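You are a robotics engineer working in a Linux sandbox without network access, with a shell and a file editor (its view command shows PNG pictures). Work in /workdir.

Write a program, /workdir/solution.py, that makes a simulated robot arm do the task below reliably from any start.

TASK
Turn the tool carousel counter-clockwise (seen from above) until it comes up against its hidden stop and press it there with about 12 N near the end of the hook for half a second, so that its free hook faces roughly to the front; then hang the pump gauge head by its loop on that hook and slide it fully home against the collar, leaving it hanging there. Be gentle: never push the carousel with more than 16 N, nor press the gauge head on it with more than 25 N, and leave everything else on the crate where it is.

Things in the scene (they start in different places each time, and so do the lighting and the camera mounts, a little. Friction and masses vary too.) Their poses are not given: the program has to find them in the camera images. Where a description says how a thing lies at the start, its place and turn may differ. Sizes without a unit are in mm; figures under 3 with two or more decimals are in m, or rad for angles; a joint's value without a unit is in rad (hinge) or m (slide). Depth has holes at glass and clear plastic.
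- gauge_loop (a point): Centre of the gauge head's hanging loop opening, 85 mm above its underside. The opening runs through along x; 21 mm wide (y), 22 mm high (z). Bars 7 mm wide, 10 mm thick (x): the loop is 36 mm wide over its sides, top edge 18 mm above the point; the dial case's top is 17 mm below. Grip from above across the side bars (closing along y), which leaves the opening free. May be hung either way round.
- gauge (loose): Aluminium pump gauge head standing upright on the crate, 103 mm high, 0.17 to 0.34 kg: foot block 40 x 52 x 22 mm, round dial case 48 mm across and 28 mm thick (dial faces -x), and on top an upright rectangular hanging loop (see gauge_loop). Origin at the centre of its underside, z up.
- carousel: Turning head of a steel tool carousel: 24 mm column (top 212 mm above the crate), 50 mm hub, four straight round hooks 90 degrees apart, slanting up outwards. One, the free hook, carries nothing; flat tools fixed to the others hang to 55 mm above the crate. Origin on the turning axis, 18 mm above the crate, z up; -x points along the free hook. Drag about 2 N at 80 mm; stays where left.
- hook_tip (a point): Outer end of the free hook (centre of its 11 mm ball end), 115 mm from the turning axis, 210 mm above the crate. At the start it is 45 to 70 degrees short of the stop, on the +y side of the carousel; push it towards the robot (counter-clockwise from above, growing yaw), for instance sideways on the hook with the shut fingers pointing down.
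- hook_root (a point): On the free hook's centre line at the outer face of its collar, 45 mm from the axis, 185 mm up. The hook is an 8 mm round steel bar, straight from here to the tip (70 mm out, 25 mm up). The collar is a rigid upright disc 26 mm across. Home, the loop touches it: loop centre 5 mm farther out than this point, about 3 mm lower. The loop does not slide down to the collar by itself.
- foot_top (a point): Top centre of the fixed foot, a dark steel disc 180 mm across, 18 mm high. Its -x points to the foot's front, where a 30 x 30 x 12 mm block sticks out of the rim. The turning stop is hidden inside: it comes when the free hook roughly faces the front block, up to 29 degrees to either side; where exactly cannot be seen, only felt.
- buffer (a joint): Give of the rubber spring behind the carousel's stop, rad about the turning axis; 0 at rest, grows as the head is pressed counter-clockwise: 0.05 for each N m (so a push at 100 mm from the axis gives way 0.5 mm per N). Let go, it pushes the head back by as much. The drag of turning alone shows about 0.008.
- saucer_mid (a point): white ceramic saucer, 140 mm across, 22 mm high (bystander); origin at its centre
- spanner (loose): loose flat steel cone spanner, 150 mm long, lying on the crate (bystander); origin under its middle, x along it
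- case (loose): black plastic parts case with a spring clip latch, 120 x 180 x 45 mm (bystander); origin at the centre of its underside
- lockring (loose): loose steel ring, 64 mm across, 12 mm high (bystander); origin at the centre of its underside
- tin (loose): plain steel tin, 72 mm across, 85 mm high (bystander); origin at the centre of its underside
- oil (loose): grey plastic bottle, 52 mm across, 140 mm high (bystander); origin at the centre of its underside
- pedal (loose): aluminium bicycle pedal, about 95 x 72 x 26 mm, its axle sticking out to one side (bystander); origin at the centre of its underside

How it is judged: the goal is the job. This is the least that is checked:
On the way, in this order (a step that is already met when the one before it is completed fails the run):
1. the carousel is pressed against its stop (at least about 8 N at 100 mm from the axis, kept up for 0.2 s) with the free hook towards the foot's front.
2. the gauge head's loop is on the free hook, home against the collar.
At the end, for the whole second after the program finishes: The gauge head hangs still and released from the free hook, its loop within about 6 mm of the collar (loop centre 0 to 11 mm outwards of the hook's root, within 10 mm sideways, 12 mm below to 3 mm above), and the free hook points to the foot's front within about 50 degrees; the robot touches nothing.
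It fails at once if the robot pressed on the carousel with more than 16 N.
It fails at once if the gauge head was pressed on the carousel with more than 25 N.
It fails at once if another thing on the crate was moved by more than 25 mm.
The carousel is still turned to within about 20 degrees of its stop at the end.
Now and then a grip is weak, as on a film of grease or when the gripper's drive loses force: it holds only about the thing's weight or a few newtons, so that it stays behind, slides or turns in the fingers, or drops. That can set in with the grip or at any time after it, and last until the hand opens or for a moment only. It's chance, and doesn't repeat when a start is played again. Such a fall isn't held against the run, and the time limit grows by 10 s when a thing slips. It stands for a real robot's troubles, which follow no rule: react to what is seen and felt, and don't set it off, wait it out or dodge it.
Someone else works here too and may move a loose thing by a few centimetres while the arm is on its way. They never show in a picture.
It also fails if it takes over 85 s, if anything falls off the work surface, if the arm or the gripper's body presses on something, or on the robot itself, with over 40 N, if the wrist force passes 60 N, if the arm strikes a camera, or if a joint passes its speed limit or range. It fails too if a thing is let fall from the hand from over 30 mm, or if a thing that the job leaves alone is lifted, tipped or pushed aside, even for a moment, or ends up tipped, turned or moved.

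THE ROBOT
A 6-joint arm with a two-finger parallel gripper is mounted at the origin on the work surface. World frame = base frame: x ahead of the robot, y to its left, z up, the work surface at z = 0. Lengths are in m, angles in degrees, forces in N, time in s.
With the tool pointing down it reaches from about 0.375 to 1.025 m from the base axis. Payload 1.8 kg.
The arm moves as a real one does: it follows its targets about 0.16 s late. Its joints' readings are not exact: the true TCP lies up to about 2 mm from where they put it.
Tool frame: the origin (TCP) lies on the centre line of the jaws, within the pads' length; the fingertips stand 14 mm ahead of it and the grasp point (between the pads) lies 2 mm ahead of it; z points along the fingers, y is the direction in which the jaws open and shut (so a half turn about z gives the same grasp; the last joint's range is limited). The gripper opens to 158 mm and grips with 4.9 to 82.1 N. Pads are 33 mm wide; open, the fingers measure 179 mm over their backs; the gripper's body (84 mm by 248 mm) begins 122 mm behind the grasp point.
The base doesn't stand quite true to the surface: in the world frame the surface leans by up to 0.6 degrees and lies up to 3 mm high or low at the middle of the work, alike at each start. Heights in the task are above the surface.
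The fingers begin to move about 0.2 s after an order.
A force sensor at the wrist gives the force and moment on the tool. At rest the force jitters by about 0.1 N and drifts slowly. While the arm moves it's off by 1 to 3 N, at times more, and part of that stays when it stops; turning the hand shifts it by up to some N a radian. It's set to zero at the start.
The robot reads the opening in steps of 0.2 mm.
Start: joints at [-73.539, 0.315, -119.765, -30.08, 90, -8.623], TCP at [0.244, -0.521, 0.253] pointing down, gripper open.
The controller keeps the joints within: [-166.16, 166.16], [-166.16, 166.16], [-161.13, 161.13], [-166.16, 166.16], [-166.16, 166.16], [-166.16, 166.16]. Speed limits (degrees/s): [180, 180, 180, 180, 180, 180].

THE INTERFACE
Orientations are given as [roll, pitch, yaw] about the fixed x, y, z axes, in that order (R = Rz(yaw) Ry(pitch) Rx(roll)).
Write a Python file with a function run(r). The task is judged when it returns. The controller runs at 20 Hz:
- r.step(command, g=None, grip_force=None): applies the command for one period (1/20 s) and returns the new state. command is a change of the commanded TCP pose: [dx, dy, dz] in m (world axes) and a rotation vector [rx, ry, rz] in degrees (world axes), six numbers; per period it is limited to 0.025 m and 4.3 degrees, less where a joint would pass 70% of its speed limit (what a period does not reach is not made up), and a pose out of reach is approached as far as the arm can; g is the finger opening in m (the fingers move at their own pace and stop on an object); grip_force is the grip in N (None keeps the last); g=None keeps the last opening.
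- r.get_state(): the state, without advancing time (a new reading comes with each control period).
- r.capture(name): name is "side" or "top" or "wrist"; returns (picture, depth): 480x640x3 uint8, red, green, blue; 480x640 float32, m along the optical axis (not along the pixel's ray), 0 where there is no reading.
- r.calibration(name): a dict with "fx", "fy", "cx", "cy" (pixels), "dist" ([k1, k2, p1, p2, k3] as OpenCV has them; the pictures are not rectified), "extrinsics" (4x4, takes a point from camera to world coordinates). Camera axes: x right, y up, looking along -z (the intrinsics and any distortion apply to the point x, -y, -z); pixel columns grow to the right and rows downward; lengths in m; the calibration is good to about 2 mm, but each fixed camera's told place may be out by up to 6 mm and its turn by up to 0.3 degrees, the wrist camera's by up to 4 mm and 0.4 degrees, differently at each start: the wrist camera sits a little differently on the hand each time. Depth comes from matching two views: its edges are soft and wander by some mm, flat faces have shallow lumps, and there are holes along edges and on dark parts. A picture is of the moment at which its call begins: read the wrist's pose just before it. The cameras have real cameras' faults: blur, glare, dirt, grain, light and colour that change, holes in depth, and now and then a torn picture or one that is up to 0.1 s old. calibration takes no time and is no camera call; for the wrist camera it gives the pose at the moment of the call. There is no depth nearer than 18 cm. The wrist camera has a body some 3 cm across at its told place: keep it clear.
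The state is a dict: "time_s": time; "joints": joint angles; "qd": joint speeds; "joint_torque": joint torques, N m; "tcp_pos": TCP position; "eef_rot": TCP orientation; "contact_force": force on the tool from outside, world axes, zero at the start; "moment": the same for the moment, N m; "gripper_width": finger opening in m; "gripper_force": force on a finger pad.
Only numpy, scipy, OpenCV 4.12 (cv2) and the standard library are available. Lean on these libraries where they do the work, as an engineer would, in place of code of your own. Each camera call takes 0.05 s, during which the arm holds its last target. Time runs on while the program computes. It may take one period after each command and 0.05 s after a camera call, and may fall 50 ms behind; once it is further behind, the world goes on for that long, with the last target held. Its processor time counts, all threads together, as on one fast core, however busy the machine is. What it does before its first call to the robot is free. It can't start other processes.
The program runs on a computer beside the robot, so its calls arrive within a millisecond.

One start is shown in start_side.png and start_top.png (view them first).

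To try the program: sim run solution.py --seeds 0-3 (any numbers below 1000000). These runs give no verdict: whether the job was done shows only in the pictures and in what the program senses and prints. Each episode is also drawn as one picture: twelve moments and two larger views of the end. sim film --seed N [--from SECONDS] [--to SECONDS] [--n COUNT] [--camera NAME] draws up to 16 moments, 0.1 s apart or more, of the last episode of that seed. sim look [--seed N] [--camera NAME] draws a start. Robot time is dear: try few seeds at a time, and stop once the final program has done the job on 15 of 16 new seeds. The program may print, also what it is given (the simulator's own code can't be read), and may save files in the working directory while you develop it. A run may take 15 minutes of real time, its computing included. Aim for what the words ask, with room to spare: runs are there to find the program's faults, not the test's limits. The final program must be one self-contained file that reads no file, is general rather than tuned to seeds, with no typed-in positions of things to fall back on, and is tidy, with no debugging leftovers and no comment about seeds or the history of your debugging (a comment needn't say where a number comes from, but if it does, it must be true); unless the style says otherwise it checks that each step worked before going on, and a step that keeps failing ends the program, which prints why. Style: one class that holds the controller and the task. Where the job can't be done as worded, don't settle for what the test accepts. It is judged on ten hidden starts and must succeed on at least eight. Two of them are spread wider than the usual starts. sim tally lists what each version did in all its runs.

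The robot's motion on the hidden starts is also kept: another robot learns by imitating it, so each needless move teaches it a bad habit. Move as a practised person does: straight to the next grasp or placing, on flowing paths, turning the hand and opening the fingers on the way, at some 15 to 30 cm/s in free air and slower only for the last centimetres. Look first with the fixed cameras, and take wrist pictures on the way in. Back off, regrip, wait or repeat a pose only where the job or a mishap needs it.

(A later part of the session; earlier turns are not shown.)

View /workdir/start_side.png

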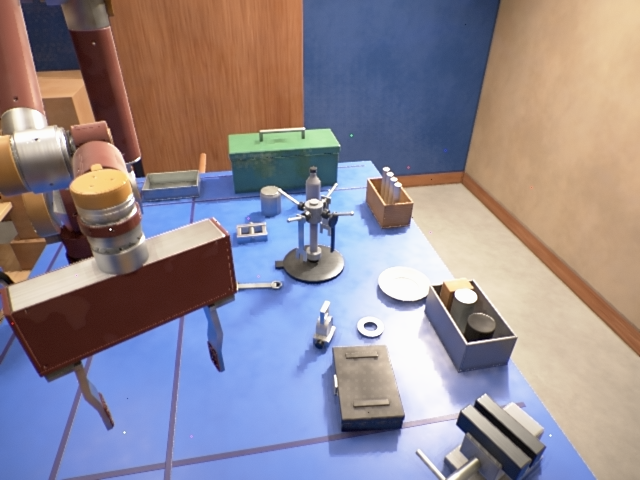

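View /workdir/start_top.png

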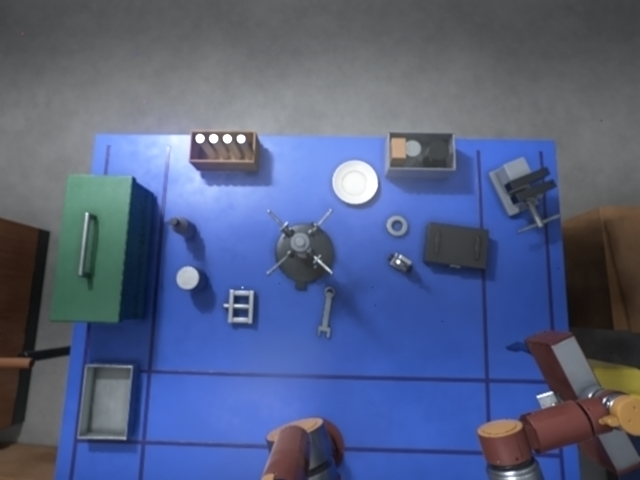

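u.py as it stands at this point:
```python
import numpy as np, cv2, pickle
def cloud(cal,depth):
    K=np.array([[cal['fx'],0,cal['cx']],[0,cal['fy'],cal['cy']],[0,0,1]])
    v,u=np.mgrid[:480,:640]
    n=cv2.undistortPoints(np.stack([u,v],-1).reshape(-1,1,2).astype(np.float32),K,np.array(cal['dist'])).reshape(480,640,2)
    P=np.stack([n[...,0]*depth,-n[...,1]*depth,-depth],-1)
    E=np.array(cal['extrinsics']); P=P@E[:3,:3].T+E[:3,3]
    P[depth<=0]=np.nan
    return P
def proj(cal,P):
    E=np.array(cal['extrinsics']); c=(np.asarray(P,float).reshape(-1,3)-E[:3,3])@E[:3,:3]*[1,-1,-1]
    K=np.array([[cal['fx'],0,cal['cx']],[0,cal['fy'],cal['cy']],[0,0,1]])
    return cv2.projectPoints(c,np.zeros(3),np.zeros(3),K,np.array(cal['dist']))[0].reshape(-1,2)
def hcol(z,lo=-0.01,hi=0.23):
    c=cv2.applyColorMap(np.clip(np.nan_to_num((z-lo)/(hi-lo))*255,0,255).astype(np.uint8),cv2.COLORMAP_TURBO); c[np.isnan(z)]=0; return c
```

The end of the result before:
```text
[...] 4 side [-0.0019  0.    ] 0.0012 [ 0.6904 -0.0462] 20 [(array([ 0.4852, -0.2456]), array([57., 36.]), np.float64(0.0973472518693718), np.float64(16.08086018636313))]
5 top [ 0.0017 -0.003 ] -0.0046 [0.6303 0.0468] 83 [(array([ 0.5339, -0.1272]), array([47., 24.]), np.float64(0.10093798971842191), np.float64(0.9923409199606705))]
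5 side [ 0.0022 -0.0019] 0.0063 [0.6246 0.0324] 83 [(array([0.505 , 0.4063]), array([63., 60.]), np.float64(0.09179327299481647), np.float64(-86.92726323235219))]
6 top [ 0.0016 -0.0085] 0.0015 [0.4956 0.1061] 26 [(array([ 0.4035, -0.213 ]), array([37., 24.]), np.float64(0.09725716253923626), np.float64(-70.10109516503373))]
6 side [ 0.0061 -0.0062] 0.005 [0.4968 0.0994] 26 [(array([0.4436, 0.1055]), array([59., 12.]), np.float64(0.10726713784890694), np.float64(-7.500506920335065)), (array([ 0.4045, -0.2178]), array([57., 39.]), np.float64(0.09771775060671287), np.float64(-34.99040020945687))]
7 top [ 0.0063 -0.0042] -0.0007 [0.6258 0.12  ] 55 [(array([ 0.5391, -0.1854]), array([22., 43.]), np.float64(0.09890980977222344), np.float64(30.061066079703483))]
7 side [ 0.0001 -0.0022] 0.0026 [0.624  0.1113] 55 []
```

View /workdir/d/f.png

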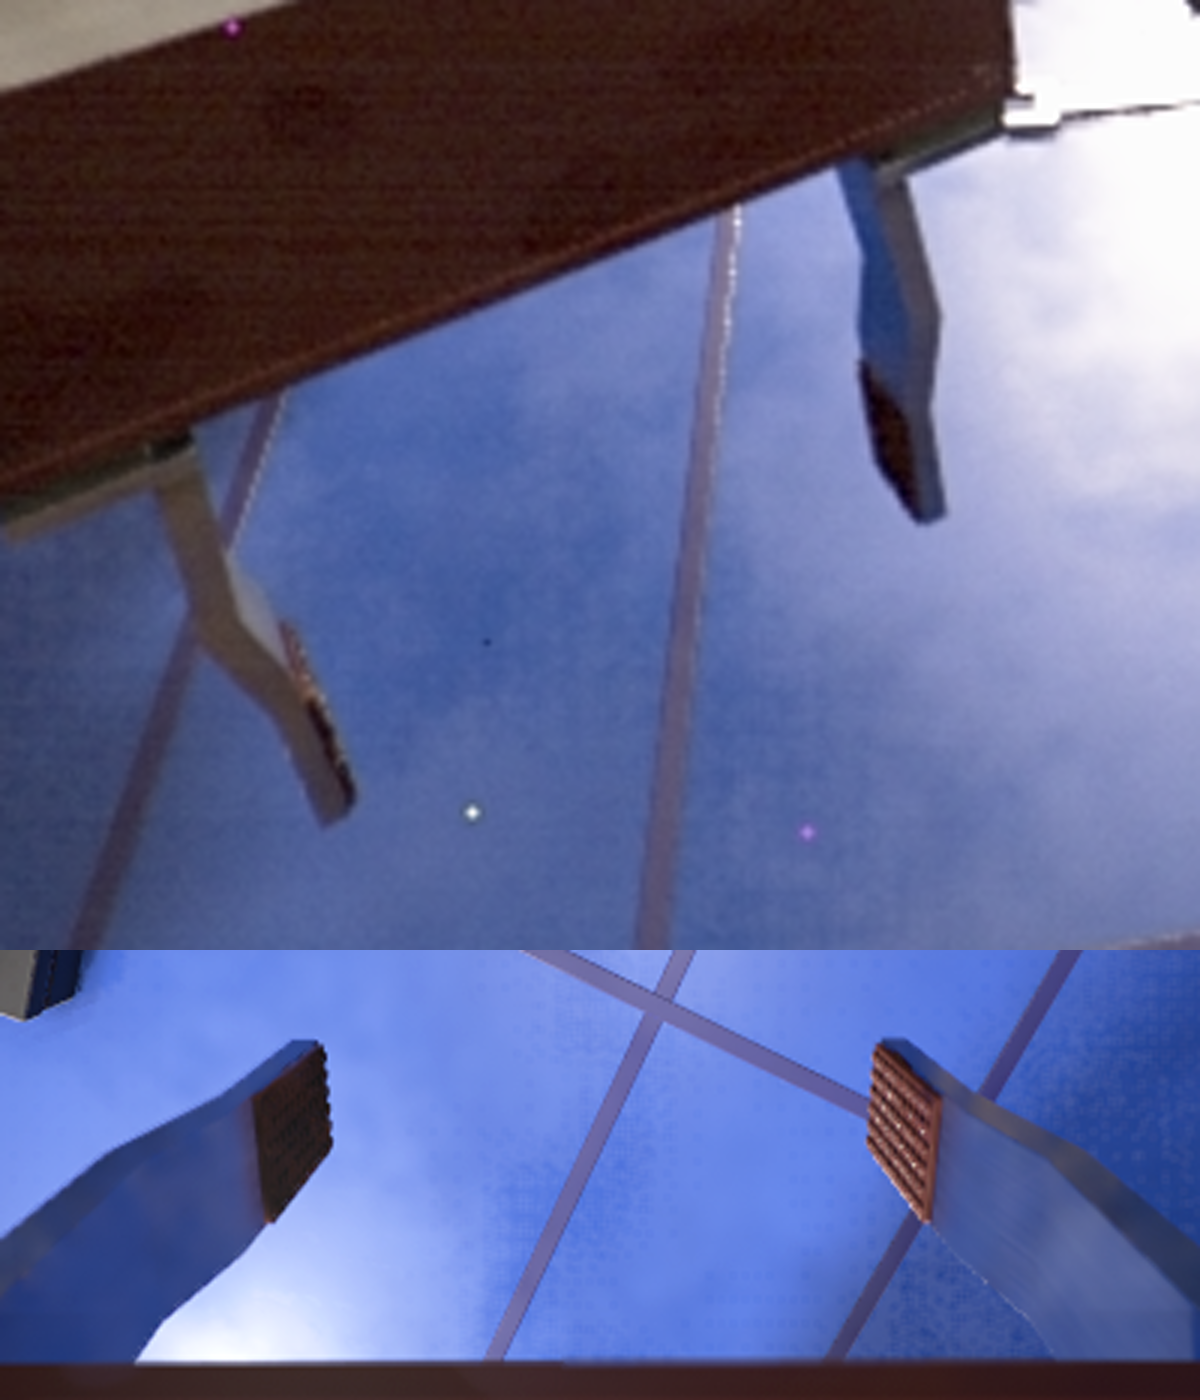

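```bash
cd /workdir; (cat u.py; sed -n '2,/^if __name__/p' c.py | head -n -1; cat <<'E'
from scipy.spatial.transform import Rotation as R
def run(r):
    cal=r.calibration('top');im,d=r.capture('top');c,ax,a,G=coarse(cal,d)
    g=[x for x in G if np.linalg.norm(x[0]-ax)>.11][0]
    cmd=np.array([.244,-.521,.253,-64.91]);log=[];pics=[]
    def snap(tag):
        s=r.get_state();cal=r.calibration('wrist');pics.append((tag,s,cal)+tuple(r.capture('wrist')))
    def go(t,T,w=None,wait=12):
        a0=cmd.copy();n=int(T*20)
        for i in range(1,n+1+wait):
            s=min(i/n,1);p=a0+(np.array(t)-a0)*(3*s*s-2*s**3);dd=p-cmd;cmd[:]=p
            log.append((cmd.copy(),r.step([*dd[:3],0,0,dd[3]],w)))
    snap('start')
    th=np.radians(a+90);e=np.array([np.cos(th),np.sin(th)]);t=np.array([-e[1],e[0]])
    p=ax+.09*e-.035*t
    go([*p,.29,a-90],3,0.);snap('c1')
    go([*p,.205,a-90],1,0.);snap('c2')
    go([*(ax+.15*e),.25,a-90],1,.036);snap('c3')
    go([*(ax+.15*e),.3,a-90],.6,.036,0)
    go([*g[0],.3,g[3]],2,.08);snap('g0')
    go([*g[0],.2,g[3]],1,.08);snap('g1')
    go([*g[0],.14,g[3]],1,.07);snap('g2')
    go([*g[0],.089,g[3]],1,.07);snap('g3')
    r.step([0]*6,0,40)
    go([*g[0],.089,g[3]],1,0);snap('g4')
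    go([*g[0],.2,g[3]],1,0);snap('g5')
    go([*g[0],.09,g[3]],1,0)
    go([*g[0],.09,g[3]],.5,.07)
    pickle.dump((log,pics,ax,a,g),open(f'd/e{a}.pkl','wb'))
E
) > ex.py; sim run ex.py --seeds 3-4; cat > v2.py <<'E'
from u import *
import sys
np.set_printoptions(precision=2,suppress=True,linewidth=200)
for f in ('47','18'):
  log,pics,ax,a,g=pickle.load(open(f'd/e{f}.pkl','rb'))
  cv2.imwrite(f'd/c{f}.png',np.vstack([cv2.resize(np.hstack([im[:345,100:540,::-1],hcol(cloud(cal,d)[:345,100:540,2],.15,.23)]),None,fx=1.8,fy=1.8) for t,s,cal,im,d in pics[1:4]]))
  cv2.imwrite(f'd/g{f}.png',np.hstack([cv2.resize(np.vstack([im[170:310,265:375,::-1],hcol(cloud(cal,d)[170:310,265:375,2]-(.111 if t=='g5' else 0),0,.12)]),None,fx=3.5,fy=3.5,interpolation=cv2.INTER_NEAREST) for t,s,cal,im,d in pics[5:]]))
for c,s in log[::5]: print(round(s['time_s'],2),c[:3]*1000,(s['tcp_pos']-c[:3])*1000,s['eef_rot']-[0,0,c[3]],s['contact_force'],round(s['gripper_width']*1000,1),round(s['gripper_force'],1))
E
python3 v2.py
```

View /workdir/d/c47.png

View /workdir/d/g47.png

View /workdir/d/g18.png

```text
seed 3: ran (22.65 s, 0.05 s of it while the program computed)
  peaks (forces smoothed over 0.04 s; joint_speed as a share of its limit): {'wrist_N': 16.85, 'joint_speed': 0.6}; upsets: ['gauge was moved 25 mm at 9.2 s']
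seed 4: ran (22.68 s, 0.08 s of it while the program computed)
  peaks (forces smoothed over 0.04 s; joint_speed as a share of its limit): {'wrist_N': 5.41, 'joint_speed': 0.64}
seed 3 drawn, picture: /workdir/pics/film_10_3.png
seed 4 drawn, picture: /workdir/pics/film_10_4.png
2 run
0.23 [ 244.37 -520.51  253.03] [-1.27  1.88 -4.76] [-179.9     0.67   -0.  ] [-0.14 -0.12 -0.07] 157.9 0.0
0.48 [ 256.62 -504.47  254.04] [-10.28 -12.4   -2.64] [-179.97    0.35   -0.06] [-0.35 -0.23  0.06] 139.3 0.0
0.73 [ 283.88 -468.73  256.27] [-17.54 -23.11  -1.51] [179.98  -0.03   0.17] [-1.17 -1.47 -0.12] 65.9 0.0
0.98 [ 323.04 -417.42  259.49] [-22.82 -33.52  -0.04] [179.99  -0.49   0.34] [-0.54 -1.55 -0.11] 2.7 0.0
1.23 [ 370.96 -354.62  263.42] [-27.47 -39.92  -0.32] [-179.94   -0.5     0.43] [ 0.48 -1.5   0.16] 0.5 0.0
1.48 [ 424.52 -284.44  267.82] [-30.29 -43.97  -0.37] [-179.84   -0.52    0.48] [ 0.89 -0.62 -5.1 ] 0.5 0.0
1.73 [ 480.57 -210.98  272.42] [-34.15 -43.05  -2.34] [-179.82   -0.32    0.53] [-0.16 -0.87 -1.95] 0.5 0.0
1.98 [ 536.   -138.34  276.98] [-33.49 -42.92  -0.89] [-179.67   -0.4     0.53] [0.66 0.38 1.57] 0.5 0.0
2.23 [587.68 -70.62 281.22] [-31.25 -39.71  -0.66] [-179.63   -0.31    0.52] [-0.17  0.29 -0.34] 0.5 0.0
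2.48 [632.47 -11.93 284.9 ] [-27.15 -33.85  -0.56] [-179.64   -0.22    0.47] [ 0.19 -1.13  0.37] 0.5 0.0
2.73 [667.25  33.65 287.75] [-21.14 -25.39  -0.49] [-179.67   -0.15    0.39] [0.95 0.69 0.31] 0.5 0.0
2.98 [688.88  62.   289.53] [-13.27 -14.4   -0.37] [-179.74   -0.09    0.28] [-0.35  2.38 -0.46] 0.5 0.0
3.23 [694.62  69.52 290.  ] [-2.93 -2.37 -0.71] [-179.94   -0.      0.09] [ 0.91  0.74 -0.57] 0.5 0.0
3.48 [694.62  69.52 290.  ] [-0.49 -0.2  -0.55] [-179.99   -0.01   -0.03] [ 0.13  0.19 -0.05] 0.5 0.0
3.73 [694.62  69.52 290.  ] [-0.27 -0.06 -0.46] [-180.     -0.01   -0.03] [ 0.11 -0.03  0.06] 0.5 0.0
4.03 [694.62  69.52 281.16] [-0.13  0.2   7.67] [179.95   0.01  -0.01] [-0.16 -0.21 -0.35] 0.5 0.0
4.28 [694.62  69.52 253.85] [ 0.36  0.23 17.35] [179.99  -0.    -0.  ] [ 0.62  0.12 -2.55] 0.5 0.0
4.53 [694.62  69.52 223.36] [-0.24  0.19 16.53] [179.93   0.02  -0.01] [ 0.72  0.38 -0.8 ] 0.5 0.0
4.78 [694.62  69.52 205.62] [-0.51  0.2   7.57] [179.9    0.03  -0.01] [-0.12 -0.89  1.12] 0.5 0.0
5.03 [694.62  69.52 205.  ] [-0.01  0.21  0.15] [-179.99   -0.01   -0.01] [-0.24  0.28 -0.33] 0.5 0.0
5.28 [694.62  69.52 205.  ] [0.03 0.2  0.07] [-179.95   -0.02   -0.01] [-0.11  0.07 -0.02] 0.5 0.0
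5.58 [693.17  70.82 206.26] [ 1.38 -1.06 -1.51] [-179.97   -0.01   -0.01] [0.41 0.54 0.34] 0.5 0.0
5.83 [680.02  82.55 217.68] [  9.05  -7.97 -11.58] [179.93  -0.03  -0.05] [ 1.53 -1.71 -1.69] 29.9 0.6
6.08 [661.04  99.49 234.16] [11.86 -9.89 -9.85] [-179.89   -0.09    0.  ] [ 1.5  -0.6  -0.18] 36.0 0.7
6.33 [645.94 112.96 247.27] [ 7.72 -6.33 -7.17] [-179.96    0.03    0.03] [-1.62  0.17 -0.4 ] 36.0 0.0
6.58 [642.79 115.77 250.  ] [ 0.95 -0.1  -0.82] [-179.92    0.04    0.04] [-0.58  0.62 -0.01] 36.0 0.0
6.83 [642.79 115.77 250.  ] [-0.29  0.2  -0.95] [179.97   0.05  -0.03] [ 0.13 -0.09 -0.24] 36.0 0.0
7.08 [642.79 115.77 250.  ] [-0.26  0.22 -0.91] [179.98   0.05  -0.03] [ 0.16 -0.11 -0.23] 36.0 0.0
7.38 [642.79 115.77 268.81] [ -3.82   0.02 -18.09] [179.54   0.16  -0.03] [-0.93 -0.51 -1.78] 36.0 0.0
7.63 [642.79 115.77 296.3 ] [ -0.13   0.47 -14.8 ] [-179.91   -0.01    0.01] [-0.24  1.46  0.87] 36.0 0.0
7.88 [640.21 110.07 300.  ] [ 2.39  6.29 -0.87] [-179.88   -0.02   -1.98] [1.87 0.19 0.88] 36.0 0.0
8.13 [626.07  78.81 300.  ] [10.41 25.73  2.6 ] [-179.78   -0.06   -7.11] [-0.16 -0.25 -0.34] 75.9 0.0
8.38 [602.87  27.55 300.  ] [14.52 37.16  1.69] [179.99   0.05 -11.39] [-2.83  0.62 -0.56] 80.0 0.0
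8.63 [574.4  -35.36 300.  ] [17.61 43.21  1.87] [179.99   0.08 -14.64] [-0.87 -0.71 -2.56] 80.0 0.0
8.88 [ 544.42 -101.61  300.  ] [19.61 44.09  2.81] [-180.     -0.11  -18.2 ] [0.38 0.89 0.58] 80.0 0.0
9.13 [ 516.71 -162.85  300.  ] [19.61 39.7   3.89] [179.79  -0.32 -19.83] [ 0.98 -2.84  3.13] 80.0 0.0
9.38 [ 495.02 -210.78  300.  ] [16.   30.5   4.04] [179.61  -0.17 -17.41] [ 0.21 -0.18  0.37] 80.0 0.0
9.63 [ 483.14 -237.04  300.  ] [ 9.86 16.56  4.03] [179.57  -0.03 -12.45] [ 1.12 -0.02  0.75] 80.0 0.0
9.88 [ 481.97 -239.62  300.  ] [3.81 3.67 4.02] [179.58   0.    -7.62] [-0.32 -0.4   0.54] 80.0 0.0
10.13 [ 481.97 -239.62  300.  ] [0.85 1.45 1.77] [179.79   0.01  -7.26] [0.48 0.06 0.02] 80.0 0.0
10.43 [ 481.97 -239.62  299.28] [-0.28  0.32  1.81] [179.86   0.01  -7.37] [0.16 0.16 0.05] 80.0 0.0
10.68 [ 481.97 -239.62  278.4 ] [-1.15  0.76 13.31] [-179.83    0.01   -7.38] [-0.24 -0.52  1.05] 80.0 0.0
10.93 [ 481.97 -239.62  242.52] [-0.8   0.57 20.17] [-179.84    0.     -7.38] [0.98 0.44 0.07] 80.0 0.0
11.18 [ 481.97 -239.62  210.4 ] [-1.09  0.72 16.14] [-179.74    0.     -7.38] [ 0.03 -1.54 -0.76] 80.0 0.0
11.43 [ 481.97 -239.62  200.  ] [-1.3   0.82  1.93] [-179.71    0.     -7.39] [ 0.29  0.27 -1.23] 80.0 0.0
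11.68 [ 481.97 -239.62  200.  ] [ 0.09 -0.11  0.2 ] [179.95   0.01  -7.38] [0.56 0.03 0.02] 80.0 0.0
11.93 [ 481.97 -239.62  200.  ] [-0.13  0.03 -0.11] [179.96   0.01  -7.38] [0.43 0.02 0.07] 80.0 0.0
12.23 [ 481.97 -239.62  193.76] [ 0.03 -0.09  4.97] [179.94   0.01  -7.38] [ 0.42  0.21 -0.02] 80.0 0.0
12.48 [ 481.97 -239.62  174.49] [-0.16  0.07 11.29] [179.99   0.01  -7.38] [ 0.   -0.21 -0.01] 70.0 0.0
12.73 [ 481.97 -239.62  152.96] [-0.3   0.17 11.43] [-179.96    0.     -7.38] [ 0.1  0.8 -0.3] 70.0 0.0
12.98 [ 481.97 -239.62  140.44] [-0.42  0.21  5.27] [-179.93    0.01   -7.38] [ 0.91 -0.1   0.33] 70.0 0.0
13.23 [ 481.97 -239.62  140.  ] [-0.12  0.02 -0.08] [179.99   0.01  -7.38] [ 0.44  0.26 -0.06] 70.0 0.0
13.48 [ 481.97 -239.62  140.  ] [-0.08  0.   -0.16] [179.96   0.01  -7.38] [0.35 0.16 0.08] 70.0 0.0
13.78 [ 481.97 -239.62  138.57] [-0.22  0.1   0.99] [179.99   0.01  -7.38] [0.37 0.09 0.28] 70.0 0.0
14.03 [ 481.97 -239.62  125.63] [ 0.04 -0.06  8.16] [179.94   0.01  -7.38] [0.25 0.53 0.53] 70.0 0.0
14.28 [ 481.97 -239.62  106.95] [-0.24  0.12 10.25] [-179.98    0.01   -7.38] [-0.09 -0.38 -0.76] 70.0 0.0
14.53 [ 481.97 -239.62   92.1 ] [-0.35  0.17  7.15] [-179.95    0.01   -7.36] [ 0.74 -0.71  1.01] 70.0 0.0
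14.78 [ 481.97 -239.62   89.  ] [-0.44  0.22  0.22] [-179.94    0.01   -7.36] [ 0.41 -0.34 -0.56] 70.0 0.0
15.03 [ 481.97 -239.62   89.  ] [-0.   -0.05 -0.1 ] [179.95   0.01  -7.36] [0.45 0.01 0.07] 70.0 0.0
15.28 [ 481.97 -239.62   89.  ] [-0.18  0.07 -0.34] [179.98   0.01  -7.36] [ 0.55 -0.27  0.14] 70.0 0.0
15.63 [ 481.97 -239.62   89.  ] [-0.18  0.07 -0.42] [179.98   0.01  -7.36] [ 1.07 -0.88 -0.67] 51.4 1.9
15.88 [ 481.97 -239.62   89.  ] [ 0.19 -0.16  0.  ] [179.91   0.01  -7.35] [-0.25  0.24  4.06] 36.0 39.9
16.13 [ 481.97 -239.62   89.  ] [ 0.18 -0.17  0.  ] [179.91   0.01  -7.36] [-0.29  0.45  3.9 ] 36.0 39.9
16.38 [ 481.97 -239.62   89.  ] [ 0.18 -0.18  0.  ] [179.91   0.01  -7.36] [-0.31  0.44  3.82] 36.0 39.9
16.63 [ 481.97 -239.62   89.  ] [ 0.14 -0.15  0.01] [179.9    0.01  -7.36] [0.22 0.2  4.43] 36.0 39.9
16.88 [ 481.97 -239.62   89.  ] [ 0.14 -0.15  0.01] [179.9    0.01  -7.36] [-0.01  0.3   4.45] 36.0 39.9
17.18 [ 481.97 -239.62   95.74] [ 0.13 -0.15 -6.74] [179.9    0.01  -7.36] [0.04 0.32 4.35] 36.0 39.9
17.43 [ 481.97 -239.62  128.07] [ -5.65   3.76 -27.33] [-179.18    0.02   -7.37] [-0.35 -0.95 -3.84] 36.0 39.9
17.68 [ 481.97 -239.62  168.73] [ -4.14   3.01 -29.68] [-179.42   -0.01   -7.35] [ 1.39  0.29 -2.91] 36.0 39.9
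17.93 [ 481.97 -239.62  196.89] [ -3.61   2.5  -20.23] [-179.56    0.01   -7.36] [ 0.26  1.07 -1.78] 36.0 39.9
18.18 [ 481.97 -239.62  200.  ] [-1.91  1.35 -4.12] [-179.81    0.     -7.38] [ 0.7  -0.52 -2.16] 36.0 39.9
18.43 [ 481.97 -239.62  200.  ] [-1.17  0.75 -2.  ] [-179.84    0.01   -7.38] [ 0.14  0.02 -2.71] 36.0 39.9
18.73 [ 481.97 -239.62  199.2 ] [-0.46  0.26 -0.01] [-179.96    0.01   -7.38] [ 0.41 -0.08 -2.95] 36.0 39.9
18.98 [ 481.97 -239.62  176.24] [ 2.81 -1.92 21.23] [179.43  -0.01  -7.38] [ 1.76 -0.9   0.09] 36.0 39.9
19.23 [ 481.97 -239.62  136.78] [ 1.22 -0.92 26.04] [179.82   0.01  -7.38] [-0.74  0.39 -1.61] 36.0 39.9
19.48 [ 481.97 -239.62  101.44] [ 1.28 -1.02 21.51] [179.92   0.01  -7.39] [-0.1  -0.44 -3.72] 36.0 39.9
19.73 [ 481.97 -239.62   90.  ] [ 0.91 -0.79  5.25] [-179.99    0.01   -7.39] [-0.3  -0.66 -4.19] 36.0 39.9
19.98 [ 481.97 -239.62   90.  ] [ 0.74 -0.62  0.91] [179.87   0.01  -7.39] [ 0.53 -0.01 -2.5 ] 36.0 39.9
20.23 [ 481.97 -239.62   90.  ] [ 0.03 -0.08 -0.02] [179.95   0.01  -7.38] [ 0.57  0.22 -2.49] 36.0 39.9
20.48 [ 481.97 -239.62   90.  ] [-0.21  0.07 -0.39] [179.99   0.01  -7.38] [ 0.51 -0.17 -2.56] 36.0 39.9
20.73 [ 481.97 -239.62   90.  ] [ 0.59 -0.46  0.37] [179.83   0.    -7.38] [ 0.29 -0.15  0.13] 69.3 0.0
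20.98 [ 481.97 -239.62   90.  ] [ 0.62 -0.51  0.42] [179.83   0.01  -7.38] [ 0.54 -0.15  0.09] 70.0 0.0
21.23 [ 481.97 -239.62   90.  ] [ 0.04 -0.14 -0.29] [179.92   0.01  -7.39] [ 0.26  0.01 -0.02] 70.0 0.0
```

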